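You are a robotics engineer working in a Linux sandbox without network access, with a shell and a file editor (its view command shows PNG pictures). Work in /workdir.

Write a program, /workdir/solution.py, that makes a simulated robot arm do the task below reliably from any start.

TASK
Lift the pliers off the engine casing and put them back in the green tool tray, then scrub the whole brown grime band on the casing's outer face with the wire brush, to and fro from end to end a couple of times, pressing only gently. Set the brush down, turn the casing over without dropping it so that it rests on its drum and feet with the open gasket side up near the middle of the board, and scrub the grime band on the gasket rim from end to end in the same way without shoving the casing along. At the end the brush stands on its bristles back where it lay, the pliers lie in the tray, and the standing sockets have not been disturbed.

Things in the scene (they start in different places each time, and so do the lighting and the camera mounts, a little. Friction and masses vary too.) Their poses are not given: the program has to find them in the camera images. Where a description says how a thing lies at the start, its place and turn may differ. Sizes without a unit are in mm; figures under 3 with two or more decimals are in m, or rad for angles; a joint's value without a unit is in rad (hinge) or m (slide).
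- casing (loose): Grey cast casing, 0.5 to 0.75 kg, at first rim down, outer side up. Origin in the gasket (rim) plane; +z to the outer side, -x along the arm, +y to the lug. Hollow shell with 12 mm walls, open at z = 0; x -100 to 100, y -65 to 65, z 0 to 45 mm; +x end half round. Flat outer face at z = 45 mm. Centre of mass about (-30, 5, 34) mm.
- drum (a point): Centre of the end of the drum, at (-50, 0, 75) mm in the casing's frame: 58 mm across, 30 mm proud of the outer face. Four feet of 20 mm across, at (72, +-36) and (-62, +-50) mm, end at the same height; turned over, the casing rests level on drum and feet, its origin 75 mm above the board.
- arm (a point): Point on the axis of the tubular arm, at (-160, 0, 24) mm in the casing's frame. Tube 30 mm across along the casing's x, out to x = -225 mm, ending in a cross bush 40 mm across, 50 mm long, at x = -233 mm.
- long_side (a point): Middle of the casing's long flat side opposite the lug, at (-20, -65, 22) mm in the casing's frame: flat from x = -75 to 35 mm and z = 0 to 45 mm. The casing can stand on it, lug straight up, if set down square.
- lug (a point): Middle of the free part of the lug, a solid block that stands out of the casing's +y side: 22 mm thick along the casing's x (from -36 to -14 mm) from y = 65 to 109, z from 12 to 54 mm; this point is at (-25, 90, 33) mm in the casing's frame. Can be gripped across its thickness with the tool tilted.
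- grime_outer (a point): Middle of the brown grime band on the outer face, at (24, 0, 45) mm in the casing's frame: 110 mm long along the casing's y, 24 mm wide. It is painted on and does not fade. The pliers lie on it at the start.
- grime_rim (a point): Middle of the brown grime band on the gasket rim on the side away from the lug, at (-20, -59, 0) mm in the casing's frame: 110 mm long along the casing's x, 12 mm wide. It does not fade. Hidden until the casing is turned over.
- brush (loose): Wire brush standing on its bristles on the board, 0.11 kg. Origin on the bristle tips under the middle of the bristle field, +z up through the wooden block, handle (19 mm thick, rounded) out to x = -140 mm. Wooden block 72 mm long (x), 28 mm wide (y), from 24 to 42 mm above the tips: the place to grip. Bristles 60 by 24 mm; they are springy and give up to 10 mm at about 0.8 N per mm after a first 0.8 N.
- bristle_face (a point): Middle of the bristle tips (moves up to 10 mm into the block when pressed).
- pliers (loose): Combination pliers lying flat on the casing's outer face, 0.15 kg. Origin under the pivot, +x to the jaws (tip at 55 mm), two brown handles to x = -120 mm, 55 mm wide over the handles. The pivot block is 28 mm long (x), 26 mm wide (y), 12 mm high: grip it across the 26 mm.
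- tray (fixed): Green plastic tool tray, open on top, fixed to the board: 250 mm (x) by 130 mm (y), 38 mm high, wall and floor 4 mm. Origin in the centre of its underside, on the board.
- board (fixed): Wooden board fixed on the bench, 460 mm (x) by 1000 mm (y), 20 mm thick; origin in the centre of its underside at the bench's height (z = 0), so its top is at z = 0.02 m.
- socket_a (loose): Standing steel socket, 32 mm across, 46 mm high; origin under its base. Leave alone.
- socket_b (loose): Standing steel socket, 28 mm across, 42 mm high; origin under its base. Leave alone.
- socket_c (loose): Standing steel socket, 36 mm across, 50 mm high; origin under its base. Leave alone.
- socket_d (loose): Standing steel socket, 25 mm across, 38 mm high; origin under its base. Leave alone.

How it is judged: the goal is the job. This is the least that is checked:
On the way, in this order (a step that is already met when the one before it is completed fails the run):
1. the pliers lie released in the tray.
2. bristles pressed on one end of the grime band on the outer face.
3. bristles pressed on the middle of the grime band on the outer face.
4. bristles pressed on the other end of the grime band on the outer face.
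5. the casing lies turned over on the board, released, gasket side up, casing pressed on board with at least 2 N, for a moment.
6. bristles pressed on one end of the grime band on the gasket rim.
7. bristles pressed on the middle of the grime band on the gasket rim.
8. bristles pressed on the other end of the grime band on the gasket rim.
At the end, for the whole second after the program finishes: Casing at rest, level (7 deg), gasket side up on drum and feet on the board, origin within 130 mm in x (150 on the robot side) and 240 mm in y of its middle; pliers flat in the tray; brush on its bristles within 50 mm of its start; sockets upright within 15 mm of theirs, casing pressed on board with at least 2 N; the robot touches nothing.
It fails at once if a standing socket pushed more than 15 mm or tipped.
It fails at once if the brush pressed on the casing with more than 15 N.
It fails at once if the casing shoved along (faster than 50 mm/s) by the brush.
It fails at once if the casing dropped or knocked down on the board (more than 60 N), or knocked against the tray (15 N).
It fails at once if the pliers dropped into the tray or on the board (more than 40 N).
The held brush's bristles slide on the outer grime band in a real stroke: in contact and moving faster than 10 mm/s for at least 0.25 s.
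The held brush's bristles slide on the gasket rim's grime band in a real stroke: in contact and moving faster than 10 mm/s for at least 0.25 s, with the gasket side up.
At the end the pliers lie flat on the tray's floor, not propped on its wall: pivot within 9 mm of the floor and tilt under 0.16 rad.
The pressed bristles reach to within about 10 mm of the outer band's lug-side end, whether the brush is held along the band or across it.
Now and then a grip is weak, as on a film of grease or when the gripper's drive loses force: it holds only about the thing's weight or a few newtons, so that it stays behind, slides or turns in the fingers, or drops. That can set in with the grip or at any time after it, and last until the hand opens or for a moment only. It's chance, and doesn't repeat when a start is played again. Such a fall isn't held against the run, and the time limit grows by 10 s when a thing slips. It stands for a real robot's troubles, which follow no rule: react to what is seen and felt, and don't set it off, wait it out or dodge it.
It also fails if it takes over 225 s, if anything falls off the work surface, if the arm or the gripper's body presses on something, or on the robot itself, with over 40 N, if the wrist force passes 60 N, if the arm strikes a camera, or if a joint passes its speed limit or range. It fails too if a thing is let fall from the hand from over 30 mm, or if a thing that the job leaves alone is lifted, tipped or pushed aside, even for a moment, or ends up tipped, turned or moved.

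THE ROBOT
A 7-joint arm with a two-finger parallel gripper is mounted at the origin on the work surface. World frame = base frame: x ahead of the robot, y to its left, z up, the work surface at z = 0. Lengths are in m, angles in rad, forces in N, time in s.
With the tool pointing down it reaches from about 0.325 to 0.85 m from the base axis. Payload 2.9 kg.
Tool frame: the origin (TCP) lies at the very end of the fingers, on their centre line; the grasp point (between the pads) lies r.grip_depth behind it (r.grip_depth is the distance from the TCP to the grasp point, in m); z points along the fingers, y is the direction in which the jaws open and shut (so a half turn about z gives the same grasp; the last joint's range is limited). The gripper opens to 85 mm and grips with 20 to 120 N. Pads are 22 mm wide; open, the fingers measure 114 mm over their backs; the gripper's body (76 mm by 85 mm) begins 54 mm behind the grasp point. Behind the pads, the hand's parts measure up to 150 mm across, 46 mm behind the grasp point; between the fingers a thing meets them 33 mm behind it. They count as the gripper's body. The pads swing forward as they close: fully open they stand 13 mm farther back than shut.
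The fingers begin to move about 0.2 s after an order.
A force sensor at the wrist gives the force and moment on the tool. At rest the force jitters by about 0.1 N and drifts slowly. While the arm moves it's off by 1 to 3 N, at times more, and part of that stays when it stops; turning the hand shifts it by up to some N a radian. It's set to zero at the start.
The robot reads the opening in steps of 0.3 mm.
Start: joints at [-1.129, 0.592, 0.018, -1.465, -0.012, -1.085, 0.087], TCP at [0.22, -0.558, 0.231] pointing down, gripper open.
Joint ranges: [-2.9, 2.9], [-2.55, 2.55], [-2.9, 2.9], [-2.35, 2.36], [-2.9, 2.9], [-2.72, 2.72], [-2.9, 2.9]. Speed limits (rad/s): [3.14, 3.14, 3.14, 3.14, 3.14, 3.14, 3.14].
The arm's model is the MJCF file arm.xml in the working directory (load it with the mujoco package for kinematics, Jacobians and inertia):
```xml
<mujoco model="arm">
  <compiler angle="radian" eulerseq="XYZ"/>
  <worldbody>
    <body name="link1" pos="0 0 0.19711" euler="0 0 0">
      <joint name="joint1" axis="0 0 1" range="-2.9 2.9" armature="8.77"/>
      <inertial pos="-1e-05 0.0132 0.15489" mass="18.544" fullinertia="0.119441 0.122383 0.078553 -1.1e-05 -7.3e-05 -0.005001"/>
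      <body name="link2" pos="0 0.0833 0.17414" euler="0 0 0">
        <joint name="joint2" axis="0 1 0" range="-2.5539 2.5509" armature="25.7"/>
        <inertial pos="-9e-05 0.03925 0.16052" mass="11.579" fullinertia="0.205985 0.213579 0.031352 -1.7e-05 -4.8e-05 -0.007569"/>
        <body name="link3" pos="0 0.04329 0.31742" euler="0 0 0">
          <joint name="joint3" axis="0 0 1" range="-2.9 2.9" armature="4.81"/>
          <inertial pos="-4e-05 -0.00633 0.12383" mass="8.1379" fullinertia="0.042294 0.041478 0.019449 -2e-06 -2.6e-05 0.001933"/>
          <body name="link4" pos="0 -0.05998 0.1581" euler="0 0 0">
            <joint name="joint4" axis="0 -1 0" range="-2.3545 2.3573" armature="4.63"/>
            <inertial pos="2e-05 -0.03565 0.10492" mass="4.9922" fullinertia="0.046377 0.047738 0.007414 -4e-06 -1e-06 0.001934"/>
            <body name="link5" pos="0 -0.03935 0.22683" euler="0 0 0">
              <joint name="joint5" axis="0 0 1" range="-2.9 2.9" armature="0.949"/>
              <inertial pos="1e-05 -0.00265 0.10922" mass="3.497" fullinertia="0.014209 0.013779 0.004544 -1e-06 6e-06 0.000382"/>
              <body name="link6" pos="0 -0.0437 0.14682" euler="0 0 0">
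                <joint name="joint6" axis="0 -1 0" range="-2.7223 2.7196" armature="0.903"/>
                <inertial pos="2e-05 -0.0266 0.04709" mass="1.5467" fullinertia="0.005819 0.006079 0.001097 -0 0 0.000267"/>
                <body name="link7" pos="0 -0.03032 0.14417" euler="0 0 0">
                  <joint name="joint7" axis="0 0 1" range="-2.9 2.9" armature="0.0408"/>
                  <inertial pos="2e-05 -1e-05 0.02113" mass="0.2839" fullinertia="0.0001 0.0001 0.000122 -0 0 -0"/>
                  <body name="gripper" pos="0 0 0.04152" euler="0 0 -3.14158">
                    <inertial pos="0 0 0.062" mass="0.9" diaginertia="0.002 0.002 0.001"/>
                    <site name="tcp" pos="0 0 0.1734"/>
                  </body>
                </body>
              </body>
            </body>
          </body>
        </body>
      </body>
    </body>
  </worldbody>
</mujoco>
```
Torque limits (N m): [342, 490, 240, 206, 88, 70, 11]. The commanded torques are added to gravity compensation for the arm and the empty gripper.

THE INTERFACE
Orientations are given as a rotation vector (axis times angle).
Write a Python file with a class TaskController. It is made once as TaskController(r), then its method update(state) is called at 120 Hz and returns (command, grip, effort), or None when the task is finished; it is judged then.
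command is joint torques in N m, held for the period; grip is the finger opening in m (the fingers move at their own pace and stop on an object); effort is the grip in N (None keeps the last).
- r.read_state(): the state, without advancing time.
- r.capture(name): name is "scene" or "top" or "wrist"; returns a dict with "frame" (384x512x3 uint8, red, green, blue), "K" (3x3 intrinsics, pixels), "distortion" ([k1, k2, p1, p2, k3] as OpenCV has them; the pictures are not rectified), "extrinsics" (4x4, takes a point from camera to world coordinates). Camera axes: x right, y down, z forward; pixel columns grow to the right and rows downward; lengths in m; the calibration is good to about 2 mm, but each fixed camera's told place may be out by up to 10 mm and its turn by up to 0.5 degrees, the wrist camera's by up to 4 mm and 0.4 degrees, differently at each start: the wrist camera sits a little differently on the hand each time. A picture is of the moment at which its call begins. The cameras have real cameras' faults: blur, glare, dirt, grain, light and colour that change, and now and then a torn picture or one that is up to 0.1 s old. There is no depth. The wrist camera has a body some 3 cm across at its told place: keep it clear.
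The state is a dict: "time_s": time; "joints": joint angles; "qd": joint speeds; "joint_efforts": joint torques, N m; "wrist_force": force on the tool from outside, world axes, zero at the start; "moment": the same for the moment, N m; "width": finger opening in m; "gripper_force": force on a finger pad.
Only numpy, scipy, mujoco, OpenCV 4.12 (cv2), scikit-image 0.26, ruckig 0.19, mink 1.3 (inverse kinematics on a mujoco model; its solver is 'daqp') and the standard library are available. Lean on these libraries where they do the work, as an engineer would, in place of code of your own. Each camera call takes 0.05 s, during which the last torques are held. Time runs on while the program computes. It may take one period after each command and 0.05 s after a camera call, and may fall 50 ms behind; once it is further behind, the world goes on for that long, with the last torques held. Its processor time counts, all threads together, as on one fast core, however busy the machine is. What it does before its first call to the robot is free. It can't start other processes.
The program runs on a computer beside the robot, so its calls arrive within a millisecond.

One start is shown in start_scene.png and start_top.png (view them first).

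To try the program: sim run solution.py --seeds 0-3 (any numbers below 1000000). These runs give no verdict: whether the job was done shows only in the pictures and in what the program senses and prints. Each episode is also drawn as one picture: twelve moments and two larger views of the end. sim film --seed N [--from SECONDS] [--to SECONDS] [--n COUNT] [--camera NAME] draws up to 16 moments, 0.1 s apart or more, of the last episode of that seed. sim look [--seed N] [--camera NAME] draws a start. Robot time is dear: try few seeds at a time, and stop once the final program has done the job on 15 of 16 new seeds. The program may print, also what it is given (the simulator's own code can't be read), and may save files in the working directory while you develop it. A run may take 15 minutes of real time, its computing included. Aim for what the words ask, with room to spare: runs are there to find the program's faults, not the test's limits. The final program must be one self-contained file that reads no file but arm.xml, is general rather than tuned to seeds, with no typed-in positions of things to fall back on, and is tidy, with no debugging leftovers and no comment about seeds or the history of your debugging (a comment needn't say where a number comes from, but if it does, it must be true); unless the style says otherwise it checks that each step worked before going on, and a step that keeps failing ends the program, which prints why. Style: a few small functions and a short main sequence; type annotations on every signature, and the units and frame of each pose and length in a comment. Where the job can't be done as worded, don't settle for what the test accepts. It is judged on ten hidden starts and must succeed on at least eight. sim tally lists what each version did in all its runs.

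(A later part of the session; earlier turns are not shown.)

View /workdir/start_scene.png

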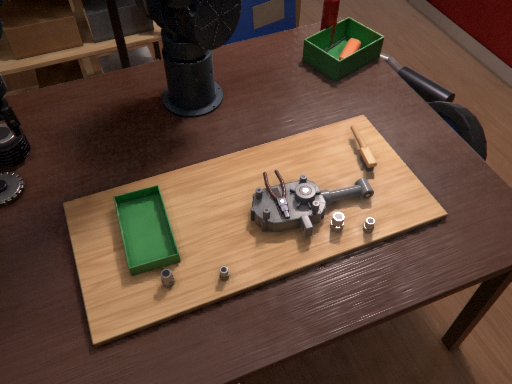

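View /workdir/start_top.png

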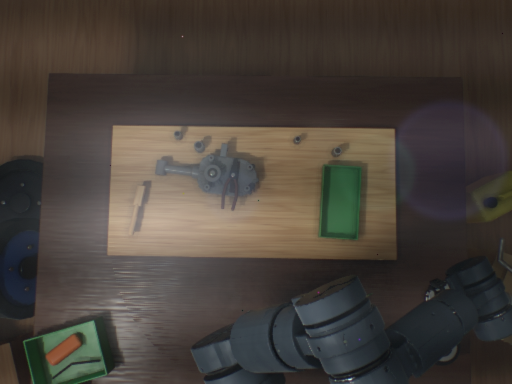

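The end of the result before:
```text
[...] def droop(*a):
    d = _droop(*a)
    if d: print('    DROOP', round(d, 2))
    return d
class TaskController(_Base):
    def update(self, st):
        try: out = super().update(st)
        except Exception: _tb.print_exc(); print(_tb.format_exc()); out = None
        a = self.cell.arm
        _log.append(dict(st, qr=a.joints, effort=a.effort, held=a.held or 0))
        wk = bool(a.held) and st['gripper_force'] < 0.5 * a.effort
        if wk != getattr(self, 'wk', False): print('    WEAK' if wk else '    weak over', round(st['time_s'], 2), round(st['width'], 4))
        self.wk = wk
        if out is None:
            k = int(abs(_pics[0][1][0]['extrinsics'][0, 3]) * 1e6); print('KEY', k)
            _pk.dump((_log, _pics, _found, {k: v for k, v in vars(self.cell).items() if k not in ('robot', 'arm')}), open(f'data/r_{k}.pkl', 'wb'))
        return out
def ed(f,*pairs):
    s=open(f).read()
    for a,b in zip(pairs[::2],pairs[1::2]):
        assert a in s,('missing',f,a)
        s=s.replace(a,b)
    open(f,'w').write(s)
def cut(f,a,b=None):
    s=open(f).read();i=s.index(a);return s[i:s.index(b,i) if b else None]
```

```bash
cd /workdir && PYTHONPATH=dev python - <<'E'
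from ed import *
ed('src/40_cell.py',
'''            rough = fallen(BRUSH, rests, views, around(cell, before, 0.15)).where
        else:
''','''            rough = fallen(BRUSH, rests, views, around(cell, before, 0.15)).where
        elif not earlier and (found := fit(BRUSH, before, views, 0.004)).score > PLAIN_SIGHT:
            return found
        else:
''',
'sightings[-1].score > 0.26','sightings[-1].score > PLAIN_SIGHT',
'''  # m, casing frame: the point it is turned about
''','''  # m, casing frame: the point it is turned about
PLAIN_SIGHT = 0.26  # Sighting score above which the brush is not looked for elsewhere
''')
ed('src/60_casing.py','0.08 * np.hypot(*end.T)','0.13 * np.hypot(*end.T)')
E
cat src/*.py > solution.py; awk 'length>120{print FILENAME": "FNR": "length}' src/*.py; python -m pyflakes solution.py 2>&1 | head; python - <<'E'
import ast,re
s=open('/workdir/solution.py').read();t=ast.parse(s)
for n in ast.walk(t):
    if isinstance(n,ast.FunctionDef):
        if n.returns is None or any(a.annotation is None and a.arg!='self' for a in n.args.args): print('ann',n.name)
names={n.name for n in ast.walk(t) if isinstance(n,(ast.FunctionDef,ast.ClassDef))}|{n.id for n in ast.walk(t) if isinstance(n,ast.Name) and isinstance(n.ctx,ast.Store)}|{n.attr for n in ast.walk(t) if isinstance(n,ast.Attribute) and isinstance(n.ctx,ast.Store)}|{a.name for n in ast.walk(t) if isinstance(n,(ast.ImportFrom,)) for a in n.names}
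for x in names:
    if len(re.findall(r'\b'+x+r'\b',s))<2: print('unused',x)
E
time python dev/m7.py | tail -8
```

```text
src/20_vision.py: 279: 121
src/50_jobs.py: 45: 122
src/70_main.py: 10: 124
unused TaskController
unused max_velocity
unused control_interface
unused target_position
(156, 'S10(65) S10(64) R0.6(85) R1.0(47)', 1.1)
[('S10 R1.0 R1.0', 142), ('S10 R0.6 R0.6', 22), ('S10 R0.6 R1.0', 9), ('S10 R0.2 R0.2', 4), ('R0.6 R0.6', 4), ('S70 R1.0 R1.0', 4), ('S10 R0.2 R0.6', 4), ('R0.2 R0.6', 3), ('R0.6 R1.0', 2), ('R0.2 R0.2', 2), ('S10 R0.6 R0.2', 1), ('R1.0 R1.0', 1)] 0.8640000000000001 1.1

real	0m46.942s
user	2m50.915s
sys	0m5.108s
```

```bash
cd /workdir && PYTHONPATH=dev python - <<'E'
from ed import *
ed('src/20_vision.py',
'''            turn = frame(yaw=yaw)
            for layer, kernel in zip(cv2.split(ground), cv2.split(template([apply(turn, part) for part in parts], cue))):
''','''            turn = frame(yaw=yaw)
            kernels = cv2.split(template([apply(turn, part) for part in parts], cue))
            for layer, kernel in zip(cv2.split(ground), kernels):
''',
'''    def eye(self) -> Frame:
''','''    def eye(self) -> Frame:
        """The camera's frame, as calibrated."""
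''',
'''    def project(self, points: Array) -> Array:
''','''    def project(self, points: Array) -> Array:
        """Pixels of world points (m)."""
''',
'''def read_profiles(profiles: Array, shifts: Array) -> Array:
''','''def read_profiles(profiles: Array, shifts: Array) -> Array:
    """Edge likeness of the outline points once they are shifted (px) along their normals."""
''',
"# m, the arm's workspace","# m, world: the workspace")
ed('src/10_shapes.py',
'''def box(x: Sequence[float], y: Sequence[float], z: Sequence[float]) -> Array:
''','''def box(x: Sequence[float], y: Sequence[float], z: Sequence[float]) -> Array:
    """Corners of a box from its bounds (mm)."""
''',
'"""Upright prism, mirrored in y."""','"""Corners of an upright prism from half of its outline (mm), mirrored in y."""',
'''radius: float) -> Array:
''','''radius: float) -> Array:
    """Points on both end circles of a cylinder (mm)."""
''',
'''HAND = Shape(''','''# Fingers, linkage, body and wrist camera, in the tool frame.
HAND = Shape(''')
ed('src/30_arm.py',
'''    def forward(self, joints: Array) -> Frame:
''','''    def forward(self, joints: Array) -> Frame:
        """The tool frame at joint angles (rad)."""
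''',
'''    def torques(self) -> Array:
''','''    def torques(self) -> Array:
        """Joint torques (N m) for this period."""
''',
'''None = None) -> Steps:
        return (yield from self.follow''','''None = None) -> Steps:
        """Move straight to goal at up to `speed` (m/s). True if `stop` ended it."""
        return (yield from self.follow''')
ed('src/35_hand.py','''def at_height(pose: Pose, height: float) -> Pose:
''','''def at_height(pose: Pose, height: float) -> Pose:
    """The pose with the TCP at the world `height` (m)."""
''')
ed('src/40_cell.py','''    def cloud(self, *shapes: Shape) -> Array:
''','''    def cloud(self, *shapes: Shape) -> Array:
        """World points (m) that fill the things of these shapes."""
''',
'''    def on_board(self) -> Array:
''','''    def on_board(self) -> Array:
        """The map cells over the board."""
''',
'''camera: str = "wrist") -> Steps:
''','''camera: str = "wrist") -> Steps:
    """A View, taken with the arm at rest."""
''',
'''least: float = 0.18) -> Frame:
''','''least: float = 0.18) -> Frame:
    """The sighting's frame, provided that its score is at least `least`."""
''',
'''def cells(points: Array) -> tuple[Array, Array]:
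''','''def cells(points: Array) -> tuple[Array, Array]:
    """Map rows and columns of world points (m)."""
''')
ed('src/50_jobs.py',
cut('src/50_jobs.py','    pads = np.array','    return float(np.arcsin'),
'''    pads = np.array([0, 0, 0.006])  # m, pliers' frame
    guesses = [expected @ frame(pads, pitch=-angle) @ frame(-pads) for angle in np.arange(0, 1.6, 0.2)]
    fits = [fit(PLIERS, guess, views, 0.008, PITCHING, rounds=2, about=pads) for guess in guesses]
''',
'''def pliers_stowed(cell: Cell) -> bool:
''','''def pliers_stowed(cell: Cell) -> bool:
    """Whether all of the pliers is inside the tray and well below its edge (m, tray frame)."""
''',
'''def stow_pliers(cell: Cell, again: bool) -> Steps:
''','''def stow_pliers(cell: Cell, again: bool) -> Steps:
    """Take the pliers by their pivot, lay them along the middle of the tray and see that they lie flat."""
''',
'''"""From above goal, lower the held tool until it rests. Drooping by `angle` (rad), it is pivoted on its end."""''',
'''"""Lower the held tool onto goal at `speed` (m/s). If it droops by `angle` (rad), it is pivoted on its end."""''')
ed('src/60_casing.py',
'''def rolling(stance: Array, roll: float, traction: float) -> Array:
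''','''def rolling(stance: Array, roll: float, traction: float) -> Array:
    """The stances on the way to `roll` (rad)."""
''',
'''def shifting(stance: Array, site: Array, lift: float) -> Array:
''','''def shifting(stance: Array, site: Array, lift: float) -> Array:
    """The stances on the way to a world site (x, y, yaw), `lift` (m) above the board."""
''',
'''def next_rest(stance: Array) -> float:
''','''def next_rest(stance: Array) -> float:
    """The roll (rad) at which the next quarter turn ends."""
''',
'''def tool_path(stances: Array, hold: Frame) -> Array:
''','''def tool_path(stances: Array, hold: Frame) -> Array:
    """The Poses that take the casing through the stances, `hold` being the tool's frame in the casing's."""
''',
'''def turn_casing(cell: Cell) -> Steps:
''','''def turn_casing(cell: Cell) -> Steps:
    """Look at the casing and move it on, until it is seen to lie rim up near the board's middle."""
''')
ed('src/70_main.py',
'''        yield from arm.move(at_height(arm.pose, BOARD_Z + 0.001), 0.02, lambda: arm.wrench(3)[2] > 1.2 or not arm.holding())
''','''        floor = at_height(arm.pose, BOARD_Z + 0.001)
        yield from arm.move(floor, 0.02, lambda: arm.wrench(3)[2] > 1.2 or not arm.holding())
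''',
'''in {TRIES} tries")
''','''in {TRIES} tries")
    with suppress(Setback):
        yield from free_hand(cell)
''')
ed('src/00_head.py','from itertools','from contextlib import suppress\nfrom itertools')
E
cat src/*.py > solution.py; awk 'length>120{print FILENAME": "FNR": "length}' src/*.py; sim run solution.py --seeds 100-103
```

```text
seed 100: stopped at 225.01 s: out of time (225.01 s, 23.87 s of it while the program computed)
  peaks (forces smoothed over 0.04 s; joint_speed as a share of its limit): {'wrist_N': 5.88, 'joint_speed': 0.64}
  printed:
     48.3 s  find the things: the brush cannot be made out in the pictures
     86.7 s  find the things: the brush cannot be made out in the pictures
    118.9 s  find the things: done
    133.5 s  put the pliers in the tray: done
    167.4 s  scrub the outer face: done
    213.5 s  turn the casing over: done
seed 101: ran (144.98 s, 5.3 s of it while the program computed)
  peaks (forces smoothed over 0.04 s; joint_speed as a share of its limit): {'wrist_N': 6.29, 'joint_speed': 0.64}
  printed:
     18.6 s  find the things: done
     33.7 s  put the pliers in the tray: done
     66.5 s  scrub the outer face: done
    108.7 s  turn the casing over: done
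    140.7 s  scrub the gasket rim: done
    143.4 s  see that the casing still lies right: done
seed 102: ran (147.31 s, 5.6 s of it while the program computed)
  peaks (forces smoothed over 0.04 s; joint_speed as a share of its limit): {'wrist_N': 8.88, 'joint_speed': 0.63}
  printed:
     18.5 s  find the things: done
     33.6 s  put the pliers in the tray: done
     66.5 s  scrub the outer face: done
    109.5 s  turn the casing over: done
    142.1 s  scrub the gasket rim: done
    145.7 s  see that the casing still lies right: done
seed 103: ran (147.83 s, 5.62 s of it while the program computed)
  peaks (forces smoothed over 0.04 s; joint_speed as a share of its limit): {'wrist_N': 7.92, 'joint_speed': 0.64}
  printed:
     18.5 s  find the things: done
     33.6 s  put the pliers in the tray: done
     65.5 s  scrub the outer face: done
    112.0 s  turn the casing over: done
    144.0 s  scrub the gasket rim: done
    146.2 s  see that the casing still lies right: done
seed 100 drawn, picture: /workdir/pics/film_79_100.png
seed 101 drawn, picture: /workdir/pics/film_79_101.png
seed 102 drawn, picture: /workdir/pics/film_79_102.png
seed 103 drawn, picture: /workdir/pics/film_79_103.png
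4 run
```

View /workdir/pics/film_79_100.png

```bash
cd /workdir && cat dev/vz.py dev/m6.py dev/m4.py; ls dev data
```

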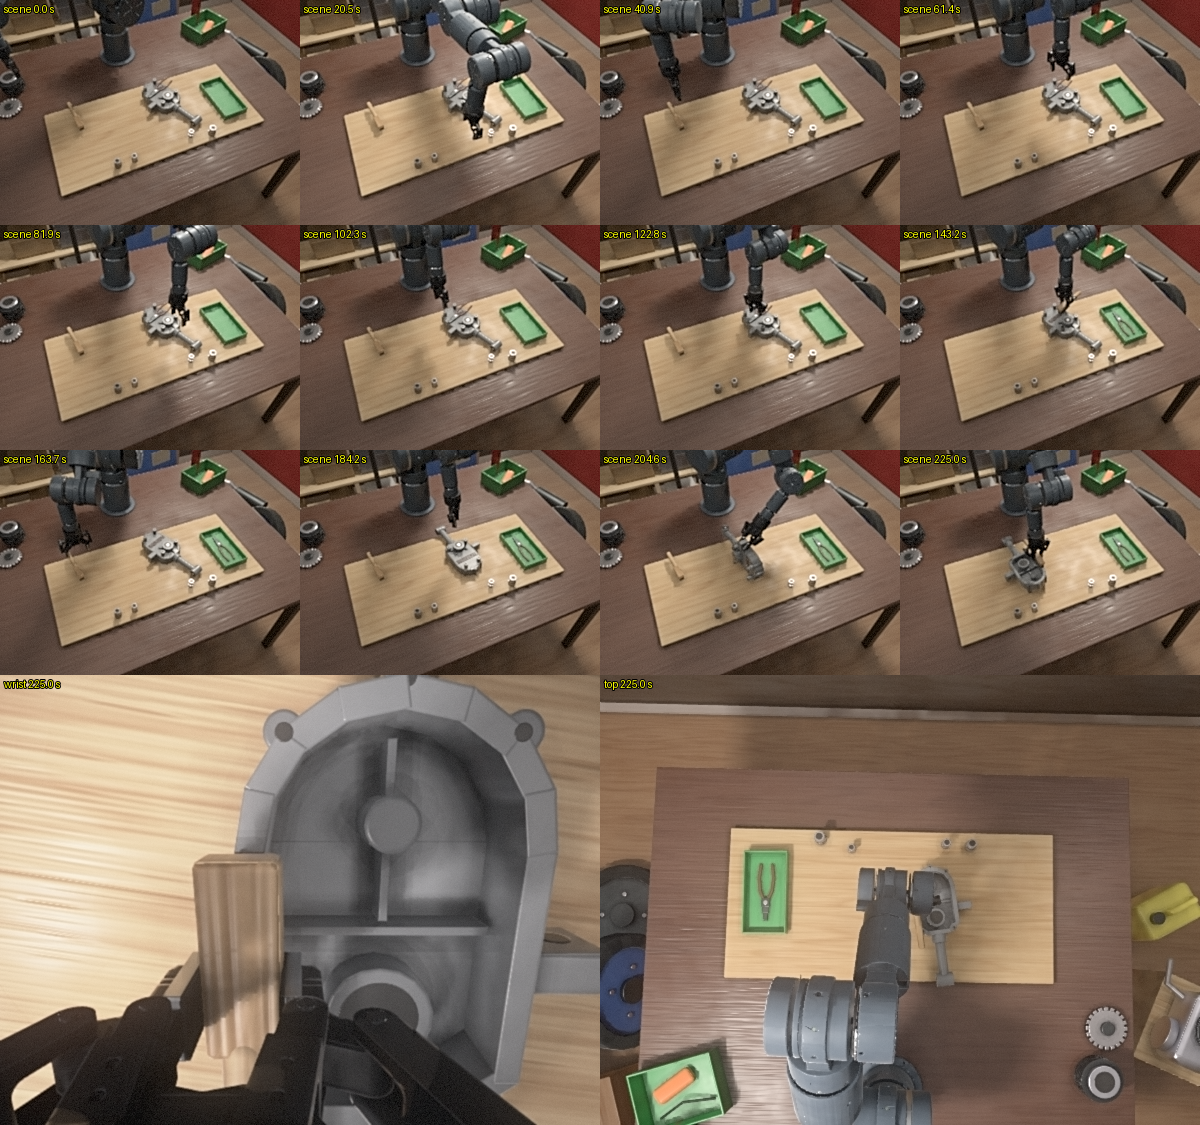

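```text
import os
os.environ['OPENBLAS_NUM_THREADS']='1'
import pickle,time,sys,glob
exec(''.join(open(f).read() for f in sorted(glob.glob('/workdir/src/*.py'))))
np.set_printoptions(precision=4,suppress=True,linewidth=170)
def load(f):
    m={n:np.eye(4) for n in CAMERA_DOUBT};return [View(n,cs,m) for n,cs in pickle.load(open(f,'rb'))[1]]
def draw(v,items,k=2):
    im=cv2.resize(v.image.astype('u1')[...,::-1],None,fx=k,fy=k)
    for sh,w in items:
        for p in v.project(outline(sh,w,v)[0]): cv2.circle(im,tuple(np.rint((p+.5)*k-.5).astype(int).tolist()),1 if k>1 else 0,(255,0,255) if k>1 else (255,0,0),-1)
    return im
def grid(ims,n,fn):
    h=max(i.shape[0] for i in ims);w=max(i.shape[1] for i in ims);rows=[]
    for i in range(0,len(ims),n):
        r=ims[i:i+n];h=max(x.shape[0] for x in r);r=[np.pad(x,((0,h-x.shape[0]),(0,w-x.shape[1]),(0,0))) for x in r];r+=[r[0]*0]*(n-len(r));rows.append(np.hstack(r))
    cv2.imwrite(fn,np.vstack(rows))
def ps(w): return np.r_[w[:3,3]*1e3,np.degrees(Rotation.from_matrix(w[:3,:3]).as_euler('ZYX'))].round(1)
def rect(v,w,z,xr,yr,k=4,side=False):
    X,Y=np.meshgrid(np.arange(*xr,1/k),np.arange(yr[1],yr[0],-1/k));P=np.dstack([X,X*0+z,Y] if side else [X,Y,X*0+z])/1e3
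    im=np.clip(sample(v.image,v.project(apply(w,P)))*1.4,0,255).astype('u1')[...,::-1].copy()
    im[(X%10==0)&(Y%2==0)|(Y%10==0)&(X%2==0)]=(0,255,255);im[(X%50==0)|(Y%50==0)]=(0,255,0);return im
def run(s):
    log,pics,found,c=pickle.load(open(f'data/r{s}.pkl','rb'))
    cell=Cell.__new__(Cell);vars(cell).update(c)
    return log,[View(n,cs,cell.mounts,o) for n,cs,o,t in pics],found,cell
SH={s.name:s for s in (BOARD,TRAY,CASING,PLIERS,BRUSH)}
from vz import *
import vz
from multiprocessing import Pool
W=[(1,.7,2),(1,1.2,2),(1,1,1),(1,.5,1),(1,1.5,1.5),(1,.7,3),(1,.4,.6)]
def one(f):
    log,pics,found,c=pickle.load(open(f,'rb'));cell=Cell.__new__(Cell);vars(cell).update(c);nv=3 if '/b/' in f else 4
    n,w,sc,k=[f for f in found if f[0]=='brush'][0]
    VV=[View(n,cs,cell.mounts,o) for n,cs,o,t in pics[:7]+pics[k-nv:k]];cell.casing=[f[1] for f in found if f[0]=='casing'][1];cell.pliers=[f[1] for f in found if f[0]=='pliers'][0]
    for v in VV: v.single_out_brush(cell.board,cell.things(CASING,TRAY,SOCKET,PLIERS))
    A=around(cell,w,.15);tr=search(BRUSH,[BRUSH.resting()],VV,A,10).where;out=[]
    area = cell.on_board() & away_from(cell.cloud(CASING, TRAY), 0.02)
    r=search(BRUSH,[BRUSH.resting()],VV[:7],area,6);r2=search(BRUSH,[BRUSH.resting()],VV[:7],area&away_from(apply(r.where,BRUSH.cloud),.08),6)
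    return [*ps(r.where)[[0,1,3]],r.evidence,r2.evidence,int(1e3*np.linalg.norm(r.where[:3,3]-tr[:3,3])),100*fit(BRUSH,tr,VV,.004).score,100*fit(BRUSH,tr,VV[7:],.004).score]
F=sorted(glob.glob('data/[b-z]/r*.pkl'));res=np.array(Pool(4).map(one,F))
for f,r in zip(F,res): print(f.ljust(16),r.round(0))
from vz import *
from multiprocessing import Pool
def one(f):
    log,pics,found,c=pickle.load(open(f,'rb'));cell=Cell.__new__(Cell);vars(cell).update(c);ims=[];out=[];nv=3 if '/b/' in f else 4
    for n,w,sc,k in [f for f in found if f[0]=='brush'][:3]:
        V=[View(n,cs,cell.mounts,o) for n,cs,o,t in pics[k-nv:k]]
        cell.casing=[f[1] for f in found if f[0]=='casing' and f[3]<=k][-1]
        for v in V: v.single_out_brush(cell.board,cell.things(CASING,TRAY,SOCKET))
        t=time.time();A=around(cell,w,.15)
        R=[fit(BRUSH,g,V,.008,rounds=2) for g in islice(candidates(BRUSH,BRUSH.resting(),V,A),8)];t=time.time()-t
        i=int(np.argmax([r.evidence for r in R]));R+=[fit(BRUSH,R[i].where@frame(yaw=y),V,.004) for y in (0,np.pi)];r=best(R[-2:])
        S=search(BRUSH,[BRUSH.resting(a) for a in (QUARTER,-QUARTER,np.pi)],V,A)
        fl=max([x.evidence for x in R if np.abs(apply(x.where,BRUSH.corners)-apply(r.where,BRUSH.corners)).mean()>.008]+[0])
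        out.append(f'{f[5:-4]} {k} {ps(r.where)[[0,1,3]]} rank {i} sc {r.score:.2f} light {brush_light(r.where,V):.2f} ev {r.evidence:.0f} false {fl:.0f} side {S.evidence:.0f} t {t:.2f}'+(' <<<' if max(fl,S.evidence)>.8*r.evidence else ''))
        if max(fl,S.evidence)>.8*r.evidence or '22' in f or '20' in f:
          for v in V[:nv-1]:
            u=int(np.clip(v.project(apply(r.where,[-.04,0,.03]))[0],65,447));im=draw(v,[(BRUSH,r.where)],1)[:250,u-65:u+65].copy();cv2.putText(im,f'{f[5:-4]} {k}',(2,245),0,.4,(0,255,0));ims.append(im)
    return out,ims
res=Pool(4).map(one,sorted(glob.glob('data/[bcd]/r*.pkl')))
for o,_ in res: print('\n'.join(o))
grid([i for _,m in res for i in m],14,'pics/m.png')
data:
b
c
d
e
model12.pkl
p0.pkl
p1_249814.pkl
r0.pkl
r1.pkl
r10.pkl
r11.pkl
r12.pkl
r13.pkl
r14.pkl
r15.pkl
r16.pkl
r17.pkl
r18.pkl
r19.pkl
r2.pkl
r20.pkl
r21.pkl
r22.pkl
r23.pkl
r24.pkl
r25.pkl
r26.pkl
r27.pkl
r28.pkl
r29.pkl
r3.pkl
r30.pkl
r31.pkl
r32.pkl
r33.pkl
r34.pkl
r35.pkl
r36.pkl
r4.pkl
r5.pkl
r6.pkl
r7.pkl
r8.pkl
r9.pkl
s0.pkl
s1.pkl
s10.pkl
s11.pkl
s12.pkl
s13.pkl
s14.pkl
s15.pkl
s2.pkl
s3.pkl
s4.pkl
s5.pkl
s6.pkl
s7.pkl
s8.pkl
s9.pkl
v0.pkl
v1.pkl
v11.pkl
v12.pkl
v13.pkl
v2.pkl
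v3.pkl
v4.pkl
v8.pkl
v9.pkl

dev:
all.txt
an1.py
an3.py
chk.py
com.py
devsol.py
ed.py
eig.py
fr.py
id.py
inj.py
inj_base.py
last.txt
m1.py
m2.py
m3.py
m4.py
m5.py
m6.py
m7.py
m8.py
m9.py
p3_tail.py
pl.py
probe0.py
probe1.py
probe2.py
probe3.py
run.sh
sh.py
sh2.py
sh3.py
tail.py
v1.py
vz.py
```

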